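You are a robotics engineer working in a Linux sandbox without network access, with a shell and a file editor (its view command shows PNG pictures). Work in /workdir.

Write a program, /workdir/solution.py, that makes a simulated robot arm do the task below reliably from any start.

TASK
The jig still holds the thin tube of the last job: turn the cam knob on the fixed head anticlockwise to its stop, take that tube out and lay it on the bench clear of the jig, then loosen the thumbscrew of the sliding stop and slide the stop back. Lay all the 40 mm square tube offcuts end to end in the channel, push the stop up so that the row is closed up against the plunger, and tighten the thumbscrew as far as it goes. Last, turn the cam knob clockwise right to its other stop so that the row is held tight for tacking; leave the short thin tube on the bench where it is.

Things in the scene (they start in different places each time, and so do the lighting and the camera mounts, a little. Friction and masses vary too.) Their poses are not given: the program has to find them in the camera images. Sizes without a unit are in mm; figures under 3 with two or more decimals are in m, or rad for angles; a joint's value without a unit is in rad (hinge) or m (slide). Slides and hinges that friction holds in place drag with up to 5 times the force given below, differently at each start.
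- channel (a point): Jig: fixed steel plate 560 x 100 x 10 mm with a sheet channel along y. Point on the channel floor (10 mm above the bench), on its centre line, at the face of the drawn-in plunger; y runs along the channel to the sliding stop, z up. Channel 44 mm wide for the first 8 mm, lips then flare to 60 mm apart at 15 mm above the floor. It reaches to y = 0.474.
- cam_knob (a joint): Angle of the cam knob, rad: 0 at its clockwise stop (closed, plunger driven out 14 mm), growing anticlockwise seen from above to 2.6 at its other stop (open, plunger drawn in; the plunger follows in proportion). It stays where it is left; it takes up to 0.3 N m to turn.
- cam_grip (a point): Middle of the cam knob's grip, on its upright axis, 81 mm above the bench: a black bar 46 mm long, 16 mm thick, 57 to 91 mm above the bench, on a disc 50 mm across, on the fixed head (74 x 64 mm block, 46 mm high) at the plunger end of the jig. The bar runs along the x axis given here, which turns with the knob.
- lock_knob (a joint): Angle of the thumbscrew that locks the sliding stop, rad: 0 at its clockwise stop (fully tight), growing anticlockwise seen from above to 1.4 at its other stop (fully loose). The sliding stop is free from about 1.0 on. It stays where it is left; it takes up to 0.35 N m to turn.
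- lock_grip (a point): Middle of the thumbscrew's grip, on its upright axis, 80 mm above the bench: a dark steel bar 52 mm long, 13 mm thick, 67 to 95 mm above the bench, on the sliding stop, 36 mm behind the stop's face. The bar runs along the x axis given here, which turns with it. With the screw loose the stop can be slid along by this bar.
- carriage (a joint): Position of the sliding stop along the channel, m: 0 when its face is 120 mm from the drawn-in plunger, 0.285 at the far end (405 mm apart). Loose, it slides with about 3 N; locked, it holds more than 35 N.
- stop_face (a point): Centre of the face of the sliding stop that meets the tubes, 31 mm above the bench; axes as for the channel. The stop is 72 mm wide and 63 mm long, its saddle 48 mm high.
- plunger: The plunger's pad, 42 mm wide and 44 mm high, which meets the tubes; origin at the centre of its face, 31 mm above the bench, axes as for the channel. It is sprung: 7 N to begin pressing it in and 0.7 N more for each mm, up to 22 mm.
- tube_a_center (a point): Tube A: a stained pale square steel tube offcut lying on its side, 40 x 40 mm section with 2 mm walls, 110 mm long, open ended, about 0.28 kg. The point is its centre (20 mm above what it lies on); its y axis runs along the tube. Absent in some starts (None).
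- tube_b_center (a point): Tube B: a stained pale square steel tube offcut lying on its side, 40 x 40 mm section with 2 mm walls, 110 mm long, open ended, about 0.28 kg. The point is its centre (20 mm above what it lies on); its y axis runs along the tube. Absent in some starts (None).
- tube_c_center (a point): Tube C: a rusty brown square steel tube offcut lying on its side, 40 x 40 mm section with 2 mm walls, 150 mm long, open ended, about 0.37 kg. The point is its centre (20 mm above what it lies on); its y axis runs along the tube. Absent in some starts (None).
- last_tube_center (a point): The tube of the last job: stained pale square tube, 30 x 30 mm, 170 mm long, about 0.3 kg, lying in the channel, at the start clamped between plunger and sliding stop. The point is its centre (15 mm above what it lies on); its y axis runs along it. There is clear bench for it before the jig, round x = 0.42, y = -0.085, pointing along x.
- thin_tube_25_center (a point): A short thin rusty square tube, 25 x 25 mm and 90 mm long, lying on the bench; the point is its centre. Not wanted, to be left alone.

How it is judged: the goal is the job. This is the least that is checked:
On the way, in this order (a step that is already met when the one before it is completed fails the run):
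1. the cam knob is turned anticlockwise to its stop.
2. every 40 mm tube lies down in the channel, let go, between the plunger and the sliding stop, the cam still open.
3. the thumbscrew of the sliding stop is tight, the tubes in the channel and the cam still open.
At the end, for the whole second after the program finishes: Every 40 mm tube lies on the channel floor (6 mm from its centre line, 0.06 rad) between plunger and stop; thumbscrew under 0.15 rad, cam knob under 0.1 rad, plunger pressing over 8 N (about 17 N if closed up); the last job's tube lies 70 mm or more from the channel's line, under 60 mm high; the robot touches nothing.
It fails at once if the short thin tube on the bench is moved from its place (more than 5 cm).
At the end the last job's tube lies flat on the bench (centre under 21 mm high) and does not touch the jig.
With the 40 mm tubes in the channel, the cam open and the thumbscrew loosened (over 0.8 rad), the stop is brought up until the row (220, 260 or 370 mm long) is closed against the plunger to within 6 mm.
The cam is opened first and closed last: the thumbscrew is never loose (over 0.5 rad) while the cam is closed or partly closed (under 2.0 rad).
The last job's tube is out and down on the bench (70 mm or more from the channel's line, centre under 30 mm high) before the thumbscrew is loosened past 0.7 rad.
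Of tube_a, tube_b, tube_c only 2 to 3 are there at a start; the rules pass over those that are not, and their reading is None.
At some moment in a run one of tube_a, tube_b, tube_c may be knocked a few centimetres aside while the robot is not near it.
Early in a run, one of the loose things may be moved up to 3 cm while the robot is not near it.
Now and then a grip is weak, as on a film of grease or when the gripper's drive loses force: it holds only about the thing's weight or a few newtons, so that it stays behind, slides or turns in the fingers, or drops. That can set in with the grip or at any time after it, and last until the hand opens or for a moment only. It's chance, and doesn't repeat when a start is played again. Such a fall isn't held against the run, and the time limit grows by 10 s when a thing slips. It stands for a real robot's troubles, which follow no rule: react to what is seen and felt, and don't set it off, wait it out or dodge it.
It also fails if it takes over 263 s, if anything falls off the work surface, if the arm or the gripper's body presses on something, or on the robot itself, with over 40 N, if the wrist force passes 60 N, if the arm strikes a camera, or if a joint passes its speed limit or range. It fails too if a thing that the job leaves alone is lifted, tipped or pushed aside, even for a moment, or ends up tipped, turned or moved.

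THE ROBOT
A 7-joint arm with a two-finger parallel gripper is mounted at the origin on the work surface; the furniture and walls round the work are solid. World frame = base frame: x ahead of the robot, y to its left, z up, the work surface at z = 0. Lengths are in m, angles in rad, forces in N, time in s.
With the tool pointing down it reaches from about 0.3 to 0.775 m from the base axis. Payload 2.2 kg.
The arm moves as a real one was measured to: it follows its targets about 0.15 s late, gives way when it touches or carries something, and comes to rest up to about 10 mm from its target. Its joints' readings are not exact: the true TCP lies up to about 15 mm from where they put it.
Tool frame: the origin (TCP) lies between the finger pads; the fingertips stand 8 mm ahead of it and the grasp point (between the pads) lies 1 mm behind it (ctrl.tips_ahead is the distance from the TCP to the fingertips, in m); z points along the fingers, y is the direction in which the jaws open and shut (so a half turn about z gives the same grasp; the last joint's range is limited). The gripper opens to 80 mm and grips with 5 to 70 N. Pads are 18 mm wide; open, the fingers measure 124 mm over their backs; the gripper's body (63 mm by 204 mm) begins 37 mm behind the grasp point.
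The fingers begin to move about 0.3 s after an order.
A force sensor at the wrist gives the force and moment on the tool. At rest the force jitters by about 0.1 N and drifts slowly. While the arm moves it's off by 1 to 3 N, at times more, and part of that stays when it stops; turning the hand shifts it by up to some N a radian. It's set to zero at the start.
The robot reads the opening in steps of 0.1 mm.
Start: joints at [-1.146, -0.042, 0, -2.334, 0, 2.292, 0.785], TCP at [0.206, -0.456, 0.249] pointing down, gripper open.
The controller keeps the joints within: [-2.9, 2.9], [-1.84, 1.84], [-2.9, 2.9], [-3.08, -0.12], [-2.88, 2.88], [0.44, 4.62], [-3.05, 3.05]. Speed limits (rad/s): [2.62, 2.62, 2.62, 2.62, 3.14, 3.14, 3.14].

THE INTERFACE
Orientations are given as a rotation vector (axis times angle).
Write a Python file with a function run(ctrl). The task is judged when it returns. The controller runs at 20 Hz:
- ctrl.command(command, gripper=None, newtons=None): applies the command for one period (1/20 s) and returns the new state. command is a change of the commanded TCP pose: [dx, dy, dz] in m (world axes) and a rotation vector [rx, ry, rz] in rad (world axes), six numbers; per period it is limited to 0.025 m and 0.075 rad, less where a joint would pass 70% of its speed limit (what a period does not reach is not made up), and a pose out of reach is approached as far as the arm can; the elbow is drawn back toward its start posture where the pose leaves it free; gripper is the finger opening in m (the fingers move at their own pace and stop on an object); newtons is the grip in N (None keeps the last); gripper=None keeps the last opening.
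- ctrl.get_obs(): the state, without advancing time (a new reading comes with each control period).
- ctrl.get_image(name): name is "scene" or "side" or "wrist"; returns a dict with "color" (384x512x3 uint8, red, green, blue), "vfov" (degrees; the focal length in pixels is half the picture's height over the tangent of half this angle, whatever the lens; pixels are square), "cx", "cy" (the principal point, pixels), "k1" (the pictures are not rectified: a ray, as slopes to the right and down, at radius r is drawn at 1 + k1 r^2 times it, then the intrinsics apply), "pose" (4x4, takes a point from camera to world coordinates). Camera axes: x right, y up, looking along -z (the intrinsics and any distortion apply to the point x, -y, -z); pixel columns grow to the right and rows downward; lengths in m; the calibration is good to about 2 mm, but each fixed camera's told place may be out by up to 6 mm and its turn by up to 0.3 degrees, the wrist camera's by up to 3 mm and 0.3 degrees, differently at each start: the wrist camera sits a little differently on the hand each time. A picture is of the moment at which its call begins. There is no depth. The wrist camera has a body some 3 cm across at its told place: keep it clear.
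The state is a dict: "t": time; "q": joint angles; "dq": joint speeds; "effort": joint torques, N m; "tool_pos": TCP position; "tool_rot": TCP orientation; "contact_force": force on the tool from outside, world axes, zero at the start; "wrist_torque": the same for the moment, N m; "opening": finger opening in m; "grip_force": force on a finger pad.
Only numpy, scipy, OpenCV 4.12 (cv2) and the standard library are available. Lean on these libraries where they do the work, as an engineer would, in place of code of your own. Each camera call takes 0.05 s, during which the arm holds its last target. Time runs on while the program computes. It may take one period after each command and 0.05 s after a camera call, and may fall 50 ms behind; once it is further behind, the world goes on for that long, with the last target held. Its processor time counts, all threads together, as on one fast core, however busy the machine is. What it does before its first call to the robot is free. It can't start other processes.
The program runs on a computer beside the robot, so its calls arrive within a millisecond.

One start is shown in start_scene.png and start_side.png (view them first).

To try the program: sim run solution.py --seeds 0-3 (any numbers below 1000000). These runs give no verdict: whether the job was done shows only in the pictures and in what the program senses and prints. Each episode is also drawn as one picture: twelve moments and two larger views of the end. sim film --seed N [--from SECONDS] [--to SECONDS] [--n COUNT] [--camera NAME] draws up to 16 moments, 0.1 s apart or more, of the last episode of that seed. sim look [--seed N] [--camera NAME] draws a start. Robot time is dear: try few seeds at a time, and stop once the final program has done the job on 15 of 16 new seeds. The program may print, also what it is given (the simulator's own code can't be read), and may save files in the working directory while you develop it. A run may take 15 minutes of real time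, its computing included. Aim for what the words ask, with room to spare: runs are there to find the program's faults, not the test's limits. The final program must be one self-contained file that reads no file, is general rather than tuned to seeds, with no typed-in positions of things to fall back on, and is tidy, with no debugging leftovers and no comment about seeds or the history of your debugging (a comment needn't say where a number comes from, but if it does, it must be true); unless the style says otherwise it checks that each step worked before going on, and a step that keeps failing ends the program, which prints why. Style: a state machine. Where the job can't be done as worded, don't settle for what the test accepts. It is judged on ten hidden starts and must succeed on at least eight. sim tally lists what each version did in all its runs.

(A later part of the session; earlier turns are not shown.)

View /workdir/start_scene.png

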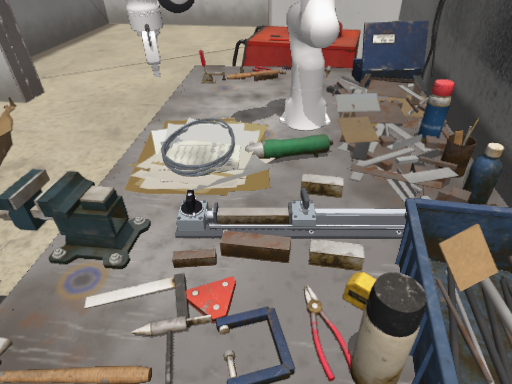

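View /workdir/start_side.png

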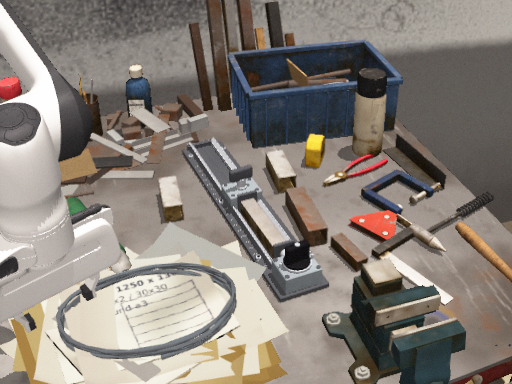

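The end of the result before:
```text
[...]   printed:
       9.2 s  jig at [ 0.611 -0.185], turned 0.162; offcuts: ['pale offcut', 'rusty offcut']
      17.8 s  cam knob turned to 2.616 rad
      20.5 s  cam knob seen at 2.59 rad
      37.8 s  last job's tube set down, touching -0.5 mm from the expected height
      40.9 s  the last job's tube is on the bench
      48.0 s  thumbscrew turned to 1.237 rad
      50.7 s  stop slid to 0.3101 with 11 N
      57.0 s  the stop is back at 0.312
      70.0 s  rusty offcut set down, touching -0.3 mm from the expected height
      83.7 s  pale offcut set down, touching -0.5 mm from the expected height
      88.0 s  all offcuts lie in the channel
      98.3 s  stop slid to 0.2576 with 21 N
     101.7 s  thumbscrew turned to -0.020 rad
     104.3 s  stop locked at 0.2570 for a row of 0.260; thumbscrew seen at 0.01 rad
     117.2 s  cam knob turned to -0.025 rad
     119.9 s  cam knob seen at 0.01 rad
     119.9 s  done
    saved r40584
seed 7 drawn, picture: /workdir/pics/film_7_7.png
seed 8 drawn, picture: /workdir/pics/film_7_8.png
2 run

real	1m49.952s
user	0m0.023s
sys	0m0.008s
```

View /workdir/pics/film_7_7.png

```bash
cd /workdir/dev; python3 -c "
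exec(open('an.py').read());d=load('r82645');sheet(d,None,6,.62);dump(d,62,71.5,4);print();dump(d,131,141.5,5)"
```

View /workdir/pics/m.png

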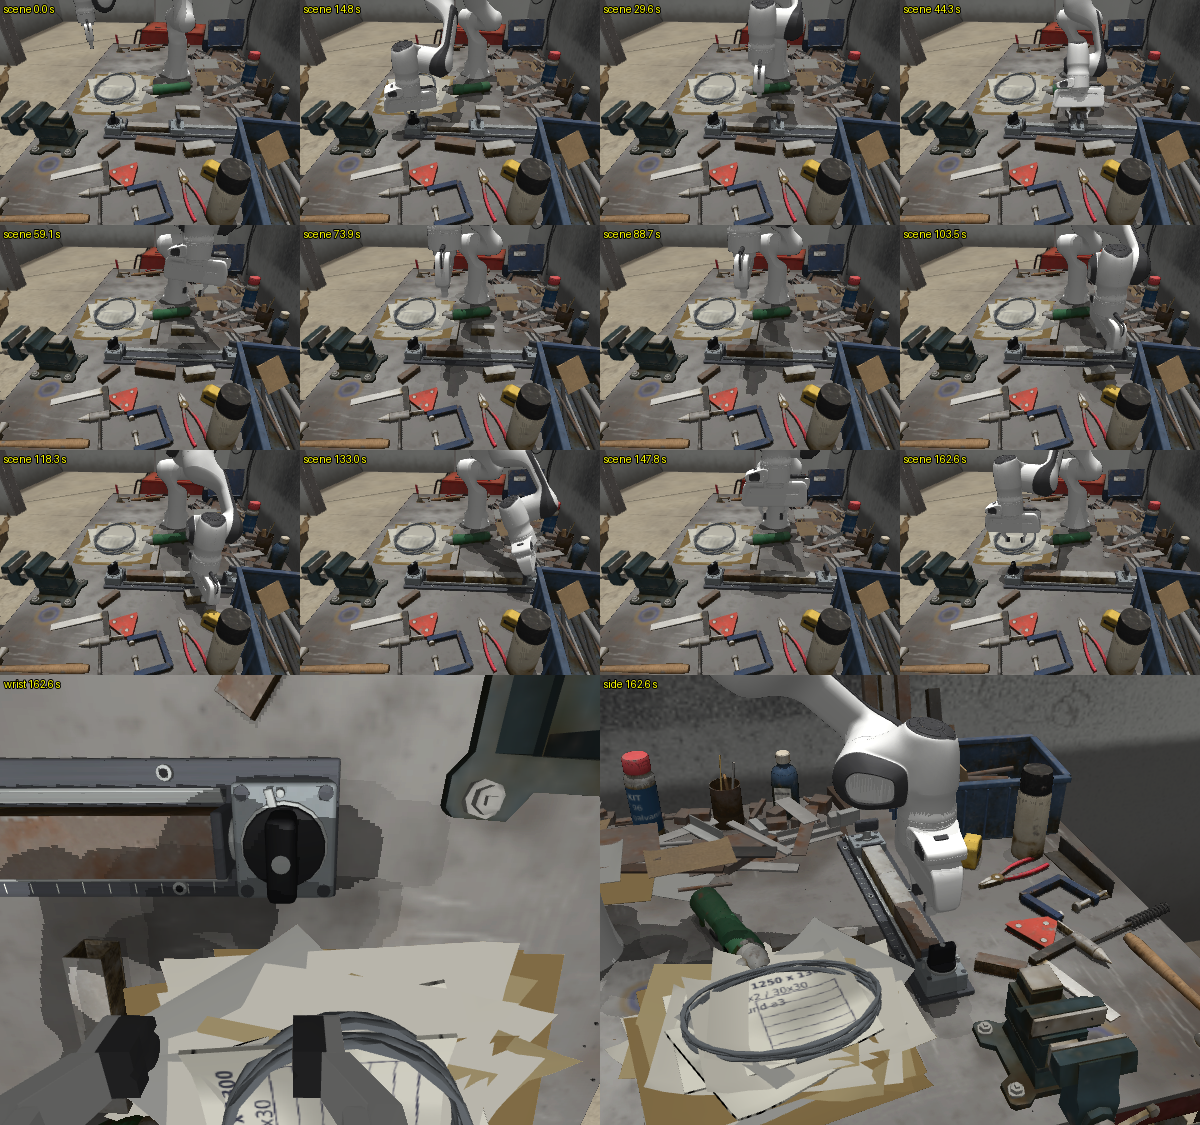

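```text
62.55 z329 yaw-1.50 e [ -2.4   1.7   2.9  -9.3 -13.6 -25.4] trim [ -1.   2.   3.   4.   0. -16.] F [ 1.  -0.3  0.2] M [ 0.13 -0.75  0.01] 45.0 0
62.75 z306 yaw-1.52 e [-5.5 -3.  20.8 -5.5 -0.1 -3. ] trim [ -1.   2.   3.   5.   1. -14.] F [1.4 0.5 1.3] M [ 0.08 -0.8   0.01] 45.0 0
62.95 z260 yaw-1.56 e [-7.9 -4.2 32.4  3.  25.6 30. ] trim [ -1.   2.   3.   5.   1. -14.] F [ 0.1 -0.6  1.9] M [ 0.12 -0.8   0.01] 55.8 0
63.15 z210 yaw-1.60 e [-8.4 -5.9 28.6  5.4 33.4 32.5] trim [ -1.   2.   3.   5.   1. -14.] F [ 2.2 -0.5 -0.6] M [ 0.11 -0.84  0.  ] 61.9 0
63.35 z174 yaw-1.63 e [-9.  -5.  16.5  3.6 33.  20.7] trim [ -1.   2.   3.   4.   1. -14.] F [1.9 0.7 0.4] M [ 0.11 -0.83 -0.01] 62.0 0
63.55 z165 yaw-1.64 e [-6.4  2.2 -2.6  1.4 26.   1. ] trim [ -1.   2.   3.   4.  -0. -14.] F [ 0.4 -0.1 -2. ] M [ 0.17 -0.79  0.  ] 62.0 0
63.75 z165 yaw-1.64 e [-2.3  2.  -1.1  0.3 12.5 -3. ] trim [ -1.   2.   3.   4.  -0. -14.] F [ 1.9 -0.1  0.5] M [ 0.1  -0.8   0.01] 62.0 0
64.00 z157 yaw-1.64 e [-1.8  2.5  7.3  0.3 11.4 -4.1] trim [ -0.   1.   3.   4.  -2. -13.] F [1.8 0.2 0.6] M [ 0.14 -0.84 -0.  ] 62.0 0
64.20 z127 yaw-1.64 e [ -7.    2.4  23.5   0.2  23.8 -11.5] trim [ -0.   1.   3.   4.  -2. -13.] F [ 2.1 -0.6 -0.7] M [ 0.09 -0.79  0.  ] 62.0 0
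64.40 z89 yaw-1.64 e [ -7.    5.   27.3  -2.9  19.6 -15.6] trim [ -0.   1.   3.   4.  -3. -13.] F [ 0.3 -0.6 -2.3] M [ 0.13 -0.84  0.  ] 62.0 0
64.60 z64 yaw-1.64 e [ -6.8   3.4  18.4  -5.   12.8 -21.9] trim [ -0.   1.   3.   4.  -3. -13.] F [-0.4 -1.   0.9] M [ 0.1  -0.78  0.01] 62.0 0
64.80 z60 yaw-1.64 e [ -5.5   0.7   1.2  -4.3   9.  -22.8] trim [ 1.  1.  2.  5. -5. -9.] F [ 1.3 -1.  -1.4] M [ 0.1  -0.77  0.  ] 62.0 0
65.00 z59 yaw-1.64 e [ -1.4   0.7   2.7  -3.7   1.1 -14.4] trim [ 3.  1.  2.  7. -7. -1.] F [0.3 0.2 0.5] M [ 0.   -0.02 -0.  ] 62.0 0
65.20 z49 yaw-1.64 e [-1.2  0.9 12.6 -1.3  1.2 -8.4] trim [ 3.  1.  1.  7. -7.  1.] F [-0.1 -0.1  0.6] M [-0.01  0.   -0.01] 62.0 0
65.40 z34 yaw-1.64 e [-3.   0.7 14.4  0.4  5.5 -6.5] trim [ 3.  1.  1.  7. -8.  2.] F [1.3 0.1 0.8] M [-0.    0.01 -0.02] 62.0 0
65.60 z30 yaw-1.64 e [-2.8  0.2  2.9 -0.6  4.9 -5.3] trim [ 4.  1.  0.  7. -8.  3.] F [-0.2 -0.7 -1. ] M [-0.01 -0.   -0.02] 62.0 0
65.80 z30 yaw-1.64 e [-0.3  0.6  0.  -0.3  0.9 -3.8] trim [  4.   0.  -0.   8. -10.   4.] F [-0.   0.3 -0.1] M [ 0.01 -0.01  0.  ] 62.0 0
66.00 z30 yaw-1.64 e [ 0.1  0.4  0.4 -0.2 -0.  -3.8] trim [  4.   0.  -0.   8. -10.   4.] F [-0.2 -0.2  0.3] M [-0.01  0.02  0.  ] 62.0 0
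66.20 z30 yaw-1.64 e [ 0.1  0.4  0.4 -0.2 -0.  -3.8] trim [  4.   0.  -0.   8. -10.   4.] F [-0.3 -0.1  0.1] M [-0.01  0.01  0.02] 51.2 0
66.40 z30 yaw-1.64 e [ 0.1  0.5  0.4  0.  -0.  -3.8] trim [  4.   0.  -0.   8. -10.   4.] F [-0.4 -0.1  0.8] M [-0.02  0.06  0.  ] 39.7 60
66.60 z35 yaw-1.64 e [ 0.1  0.5 -4.3  0.6 -0.2 -3.7] trim [  4.   0.  -0.   8. -10.   5.] F [-0.8  0.3  0.3] M [ 0.02  0.15 -0.01] 39.7 60
66.80 z53 yaw-1.64 e [  0.6   0.3 -21.5   0.9  -1.4  -2.2] trim [  4.   0.  -0.   8. -10.   5.] F [-0.3  0.1 -4.8] M [-0.01  0.06  0.01] 39.7 60
67.00 z75 yaw-1.64 e [  4.7   0.1 -28.2   0.6 -10.7  -1.4] trim [  4.   0.   0.   8. -10.   5.] F [ 0.3  0.9 -4.6] M [-0.02  0.02 -0.  ] 39.7 60
67.20 z90 yaw-1.64 e [  7.5   0.2 -16.    1.7 -10.7  -0.4] trim [ 4.  0.  1.  8. -9.  5.] F [-0.   0.5 -1.9] M [-0.01 -0.01  0.01] 39.7 60
67.40 z92 yaw-1.63 e [10.5  0.3 -5.6  2.8 -5.6 -7.9] trim [ 3.  0.  2.  7. -8.  5.] F [ 0.1  0.  -2.6] M [-0.01 -0.01 -0.  ] 39.7 60
67.60 z92 yaw-1.59 e [ 34.    0.3  -5.9   0.5   5.2 -41.5] trim [ 2.  0.  2.  7. -7.  5.] F [ 1.  -0.2 -4.2] M [ 0.   -0.16  0.  ] 39.7 60
67.80 z92 yaw-1.53 e [ 43.6  -1.5  -8.9   0.9  17.3 -56.1] trim [ 2.  0.  2.  7. -8.  5.] F [ 0.8 -0.9 -1.6] M [-0.02 -0.11  0.01] 39.7 60
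68.00 z92 yaw-1.50 e [ 21.9  -2.6  -7.7   3.1  22.1 -30.1] trim [ 2.  0.  2.  7. -8.  6.] F [-2.6 -0.2 -4.8] M [-0.04  0.09  0.02] 39.7 60
68.20 z92 yaw-1.50 e [ 1.6 16.3 -3.   4.4 13.7 -3.9] trim [  1.   1.   3.   7. -10.   8.] F [-0.5  2.4 -4.3] M [0.22 0.08 0.01] 39.7 60
68.40 z92 yaw-1.50 e [-2.5 15.1 -0.8  3.3  2.6 -9.6] trim [  1.   0.   3.   7. -10.   8.] F [-0.7  0.2 -4. ] M [-0.01 -0.02  0.01] 39.7 60
68.60 z92 yaw-1.50 e [-6.4 -8.5 -1.6  3.4  2.9 -8.5] trim [  2.   1.   3.   6. -10.  11.] F [-0.7 -2.9 -3.9] M [-0.42  0.09  0.  ] 39.7 60
68.80 z92 yaw-1.50 e [-3.6  6.2 -3.1  9.   3.6 16.7] trim [  4.   3.   4.   3. -12.  11.] F [-0.6  1.9 -3.3] M [ 0.12 -0.01  0.01] 39.7 60
69.00 z92 yaw-1.50 e [-1.4  4.2 -1.   5.6 -1.2 14.6] trim [  5.  -0.   5.   0. -13.   3.] F [-0.5  0.4 -2.9] M [-0.02  0.    0.02] 39.7 60
69.20 z91 yaw-1.50 e [-0.7 -0.2  1.4  2.  -3.4  8.4] trim [  5.  -1.   5.  -1. -12.  -1.] F [-0.2  0.9 -0.1] M [ 0.14 -0.04 -0.02] 39.7 60
69.40 z80 yaw-1.50 e [-0.  -0.2 10.4  2.2 -2.   4. ] trim [  6.  -1.   5.  -2. -11.  -2.] F [-0.   0.9  0.5] M [ 0.11 -0.03 -0.02] 39.7 60
69.60 z65 yaw-1.50 e [-0.  -0.3 15.6  2.6  1.8  3. ] trim [  6.  -1.   5.  -2. -11.  -2.] F [ 0.7  1.2 -0.5] M [ 0.08 -0.04 -0.01] 39.7 60
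69.80 z54 yaw-1.50 e [-1.  -0.2  8.3  2.5  4.   2.3] trim [  6.  -1.   5.  -2. -11.  -2.] F [-0.5  0.7 -0.9] M [ 0.07 -0.01 -0.  ] 39.7 60
70.00 z51 yaw-1.50 e [ 0.5 -0.5  1.3  2.   2.6  1.7] trim [  6.  -1.   4.  -2. -12.  -3.] F [ 0.4  0.5 -0.8] M [ 0.07 -0.06 -0.01] 39.7 60
70.20 z47 yaw-1.50 e [ 0.4 -0.5  4.6  2.1  2.8  0.9] trim [  6.  -0.   4.  -3. -13.  -3.] F [-0.3  0.5 -0.1] M [ 0.08  0.   -0.01] 39.7 60
70.40 z43 yaw-1.50 e [ 0.  -0.5  6.9  2.2  3.6  0.4] trim [  5.  -0.   4.  -3. -14.  -3.] F [ 0.1  1.1 -0.2] M [ 0.08 -0.01  0.  ] 39.7 60
70.60 z39 yaw-1.50 e [-1.3 -0.2  5.6  2.7  7.   0.1] trim [  5.  -0.   4.  -3. -14.  -3.] F [ 1.1  0.4 -0.2] M [ 0.11 -0.33 -0.07] 39.7 60
70.80 z35 yaw-1.50 e [-1.4 -0.2  5.9  2.5  6.7  0.1] trim [  5.  -0.   4.  -3. -14.  -3.] F [1.  0.8 0. ] M [ 0.13 -0.32 -0.09] 39.7 60
71.00 z31 yaw-1.50 e [-1.2 -0.2  8.8  2.4  6.1  0.1] trim [  5.  -0.   4.  -3. -14.  -3.] F [-1.2  0.9  4.5] M [-0.    0.07 -0.  ] 39.7 60
71.20 z40 yaw-1.50 e [ 0.1 -0.   0.   2.3  5.8  0.1] trim [  5.  -0.   4.  -3. -14.  -3.] F [-1.5  1.1  5.7] M [ 0.02  0.13 -0.  ] 39.7 60
71.40 z40 yaw-1.50 e [ 0.5 -0.1  0.3  2.2  5.2  0.1] trim [  5.  -0.   4.  -3. -14.  -3.] F [-0.4  0.8  0.8] M [ 0.04 -0.04 -0.02] 39.7 60

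131.09 z184 yaw1.32 e [ -0.1  -1.9   1.3  -3.  -11.2   8.9] trim [ 1.  2.  2. 13. -3. 20.] F [-0.5 -0.1  2.3] M [-0.74  0.29  0.01] 45.0 0
131.34 z155 yaw1.32 e [-12.2  -8.8  25.5  -1.7  -5.2  10. ] trim [ 1.  2.  2. 13. -2. 20.] F [-1.3 -1.2  4. ] M [-0.73  0.27  0.01] 45.0 0
131.59 z138 yaw1.32 e [-4.2 -2.3 14.6  9.8 11.1  8.2] trim [ 2.  2.  1. 12. -2. 19.] F [-0.1 -0.4  1.8] M [-0.77  0.24 -0.01] 45.0 0
131.84 z120 yaw1.32 e [-2.  -2.5  8.8  5.5  7.9 20.8] trim [ 2.  2.  1. 12. -3. 18.] F [ 0.5 -0.8  2.7] M [-0.77  0.26  0.01] 45.0 0
132.09 z120 yaw1.32 e [-0.5 -2.3 -2.7  6.4 10.7 11.3] trim [ 3.  4.  0.  9. -8. 10.] F [-0.9  0.1  1.5] M [-0.8   0.29  0.02] 45.0 0
132.34 z110 yaw1.32 e [ 0.4  1.1  8.8  4.7  0.8 12.6] trim [  3.   4.   1.   8. -10.   7.] F [0.1 1.4 1.3] M [ 0.09 -0.06 -0.01] 45.0 0
132.59 z88 yaw1.32 e [-2.6 -0.1 13.9 -0.2  5.8  9.3] trim [  3.   4.   1.   7. -11.   6.] F [0.4 0.6 0.1] M [ 0.   -0.01 -0.  ] 45.0 0
132.84 z85 yaw1.32 e [-0.6  1.2  0.3 -0.6  0.1  7.5] trim [  4.   4.  -1.   7. -12.   3.] F [-0.1  0.4 -0.4] M [0.01 0.02 0.01] 45.0 0
133.09 z85 yaw1.32 e [ 1.2  0.5 -1.2  1.  -1.2 -0.6] trim [  3.   4.  -0.   7. -11.   2.] F [-0.2 -0.1  0.6] M [ 0.02 -0.01 -0.01] 45.0 0
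133.34 z85 yaw1.32 e [ 0.9  1.5 -1.   1.9 -1.3  0.8] trim [  3.   3.   0.   7. -10.   2.] F [-0.3  0.3  0.1] M [0.03 0.03 0.01] 45.0 0
133.59 z85 yaw1.32 e [ 0.9  1.5 -1.   1.8 -1.2  0.8] trim [  2.   2.   1.   6. -10.   1.] F [-0.1  0.6  0.2] M [0.03 0.03 0.01] 45.0 0
133.84 z85 yaw1.32 e [ 1.   1.2 -1.   1.9 -1.2  0.3] trim [ 2.  2.  1.  5. -9.  1.] F [-0.5  0.3  0.3] M [0.03 0.02 0.02] 45.0 0
134.09 z85 yaw1.32 e [ 1.   0.9 -1.   1.8 -1.1 -0.1] trim [ 2.  1.  1.  5. -9.  1.] F [0.2 0.1 0.1] M [-0.01 -0.    0.  ] 45.0 0
134.34 z85 yaw1.32 e [ 1.   0.9 -1.1  1.8 -1.1 -0.2] trim [ 2.  1.  1.  5. -9.  1.] F [ 0.2 -0.   0.1] M [-0.01  0.   -0.  ] 34.2 0
134.59 z85 yaw1.32 e [ 0.3  1.  -1.   2.3  0.1  0.4] trim [ 2.  1.  1.  5. -9.  1.] F [ 2.1  1.4 -4.3] M [-0.01 -0.41 -0.09] 12.8 70
134.84 z85 yaw1.32 e [ 0.1  4.  -0.9  2.5  0.   0.3] trim [ 2.  1.  1.  4. -9.  1.] F [ 2.2  1.7 -3.3] M [ 0.01 -0.33 -0.04] 12.8 70
135.09 z85 yaw1.32 e [-0.7 17.9 -0.9  4.5  0.5 -0.8] trim [ 2.  1.  1.  4. -9.  1.] F [ 1.7 10.2 -5.1] M [ 1.38 -0.26  0.22] 12.8 70
135.34 z85 yaw1.32 e [-1.2 28.5 -1.1 10.1 -0.5 -1.3] trim [ 1.  1.  0.  4. -9.  1.] F [-6.1 12.2  5. ] M [2.49 1.1  1.01] 12.8 70
135.59 z85 yaw1.32 e [-1.  25.4 -1.  12.3 -0.1 -0.4] trim [ 1.  1.  1.  4. -9.  1.] F [-4.8 12.4  3.6] M [2.31 0.98 0.91] 12.8 70
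135.84 z85 yaw1.32 e [-0.8 22.3 -1.  12.3 -1.  -0.2] trim [ 0.  1.  1.  3. -9.  1.] F [-4.3 13.4  2.7] M [2.36 0.84 0.82] 12.8 70
136.09 z85 yaw1.32 e [-0.9 23.3 -1.  12.1 -1.2 -0.3] trim [ 0.  1.  1.  1. -9.  1.] F [-4.6 13.4  2.4] M [2.41 0.81 0.8 ] 12.8 70
136.34 z85 yaw1.32 e [-1.  24.8 -1.  12.2 -1.1  0.4] trim [ 0.  1.  1. -0. -9.  1.] F [-0.5 16.6 -1.9] M [2.6  0.19 0.47] 12.8 70
136.59 z85 yaw1.32 e [-1.2 28.1 -1.  12.2 -1.3  0.5] trim [ 0.  1.  1. -1. -8.  1.] F [-0.6 19.5 -2. ] M [3.13 0.2  0.53] 12.8 70
136.84 z85 yaw1.32 e [-1.4 31.1 -1.  12.4 -1.1  0.7] trim [ 0.  1.  1. -3. -8.  1.] F [-1.2 21.  -0.9] M [3.56 0.27 0.58] 12.8 70
137.09 z85 yaw1.32 e [-0.4 18.4 -1.  14.5  0.4  1.9] trim [ 0. -4.  1. -3. -8.  1.] F [-1.7 21.3 -0.8] M [3.65 0.31 0.59] 12.8 70
137.34 z85 yaw1.32 e [ 0.4  0.4 -0.9 15.8  1.3  4.1] trim [ 1. -4.  1. -3. -8.  1.] F [ 2.6  5.  -4.5] M [-0.09 -0.49 -0.29] 12.8 70
137.64 z85 yaw1.31 e [ 0.4  0.3 -1.3 15.5  1.7 14.9] trim [ 1. -3.  0. -3. -8.  1.] F [ 2.8  4.7 -4.4] M [-0.14 -0.49 -0.31] 12.8 70
137.89 z85 yaw1.18 e [  1.1   0.1  -1.5  10.9  -0.7 122.7] trim [ 1. -3.  0. -3. -8.  1.] F [-3.   2.1  5.4] M [0.52 0.48 0.58] 12.8 70
138.14 z85 yaw1.01 e [  1.3  -0.1  -1.5   5.5  -3.2 165.6] trim [ 1. -3.  1. -3. -8.  1.] F [-2.8  1.   4.5] M [0.48 0.45 0.44] 12.8 70
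138.39 z85 yaw0.83 e [  1.3  -0.2  -1.6   2.7  -3.8 167.5] trim [ 1. -3.  2. -3. -8.  1.] F [-1.5  0.1  3.3] M [0.49 0.51 0.38] 12.8 70
138.64 z85 yaw0.66 e [  1.3  -0.5  -1.4   3.2  -3.1 168.8] trim [ 1. -3.  1. -3. -8.  1.] F [ 4.3  2.8 -5. ] M [ 0.24 -0.08  0.07] 12.8 70
138.89 z85 yaw0.48 e [  1.3  -0.7  -1.7   2.2  -3.1 168.9] trim [ 1. -3.  1. -3. -8.  1.] F [-2.  -0.9  5.9] M [0.51 0.51 0.36] 12.8 70
139.14 z85 yaw0.31 e [  1.2  -1.1  -1.8  -0.2   0.6 169.6] trim [ 1. -3.  3. -3. -8.  1.] F [0.8 1.4 5. ] M [ 0.9  -0.18  0.32] 12.8 70
139.39 z85 yaw0.19 e [  1.1  -1.3  -1.6  -6.8   0.7 122.2] trim [ 2. -3.  3. -3. -8.  1.] F [ 6.3  2.5 -4.8] M [ 1.23 -0.32  0.34] 12.8 70
139.64 z85 yaw0.13 e [ 1.1 -1.3 -1.5 -8.8 -4.8 69.9] trim [ 3. -3.  2. -3. -8.  1.] F [ 5.7  3.1 -6.1] M [1.48 0.25 0.47] 12.8 70
139.89 z85 yaw0.08 e [ 1.2 -1.4 -1.5 -3.  -2.7 56. ] trim [ 4. -3.  1. -3. -8.  1.] F [-0.3  2.3 -3.2] M [1.1  1.   0.47] 12.8 70
140.14 z85 yaw0.03 e [ 1.2 -1.5 -1.6 -2.  -1.8 56.6] trim [ 4. -3.  1. -3. -8.  1.] F [ 0.4  1.5 -3. ] M [1.09 0.96 0.46] 12.8 70
140.39 z85 yaw-0.02 e [ 1.2 -1.7 -1.6 -5.6 -1.2 64.4] trim [ 4. -3.  1. -3. -8.  1.] F [ 0.2  0.9 -2.8] M [1.09 0.92 1.01] 12.8 71
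140.64 z85 yaw0.03 e [  1.2  -1.3  -1.8 -19.6   1.1  17.1] trim [ 4. -3.  1. -3. -8.  1.] F [-4.1  0.7  3.9] M [1.45 0.96 0.83] 12.8 71
140.89 z85 yaw0.03 e [  1.3  -1.2  -1.8 -17.9   5.8  19.9] trim [ 4. -3.  1. -3. -8.  1.] F [-4.7  0.1  3.1] M [1.53 1.01 0.77] 12.8 71
141.14 z85 yaw0.03 e [  2.8  -3.6  -2.2 -15.3   8.    9.9] trim [ 4. -3.  1. -3. -8.  1.] F [1.  0.1 0.1] M [ 0.73  0.5  -0.02] 23.6 0
141.39 z86 yaw0.03 e [  4.2  -3.6  -3.8 -13.8   8.8   6.2] trim [ 3. -2.  1. -2. -9.  0.] F [0.5 0.7 0.1] M [ 0.75  0.52 -0.01] 44.2 0
```

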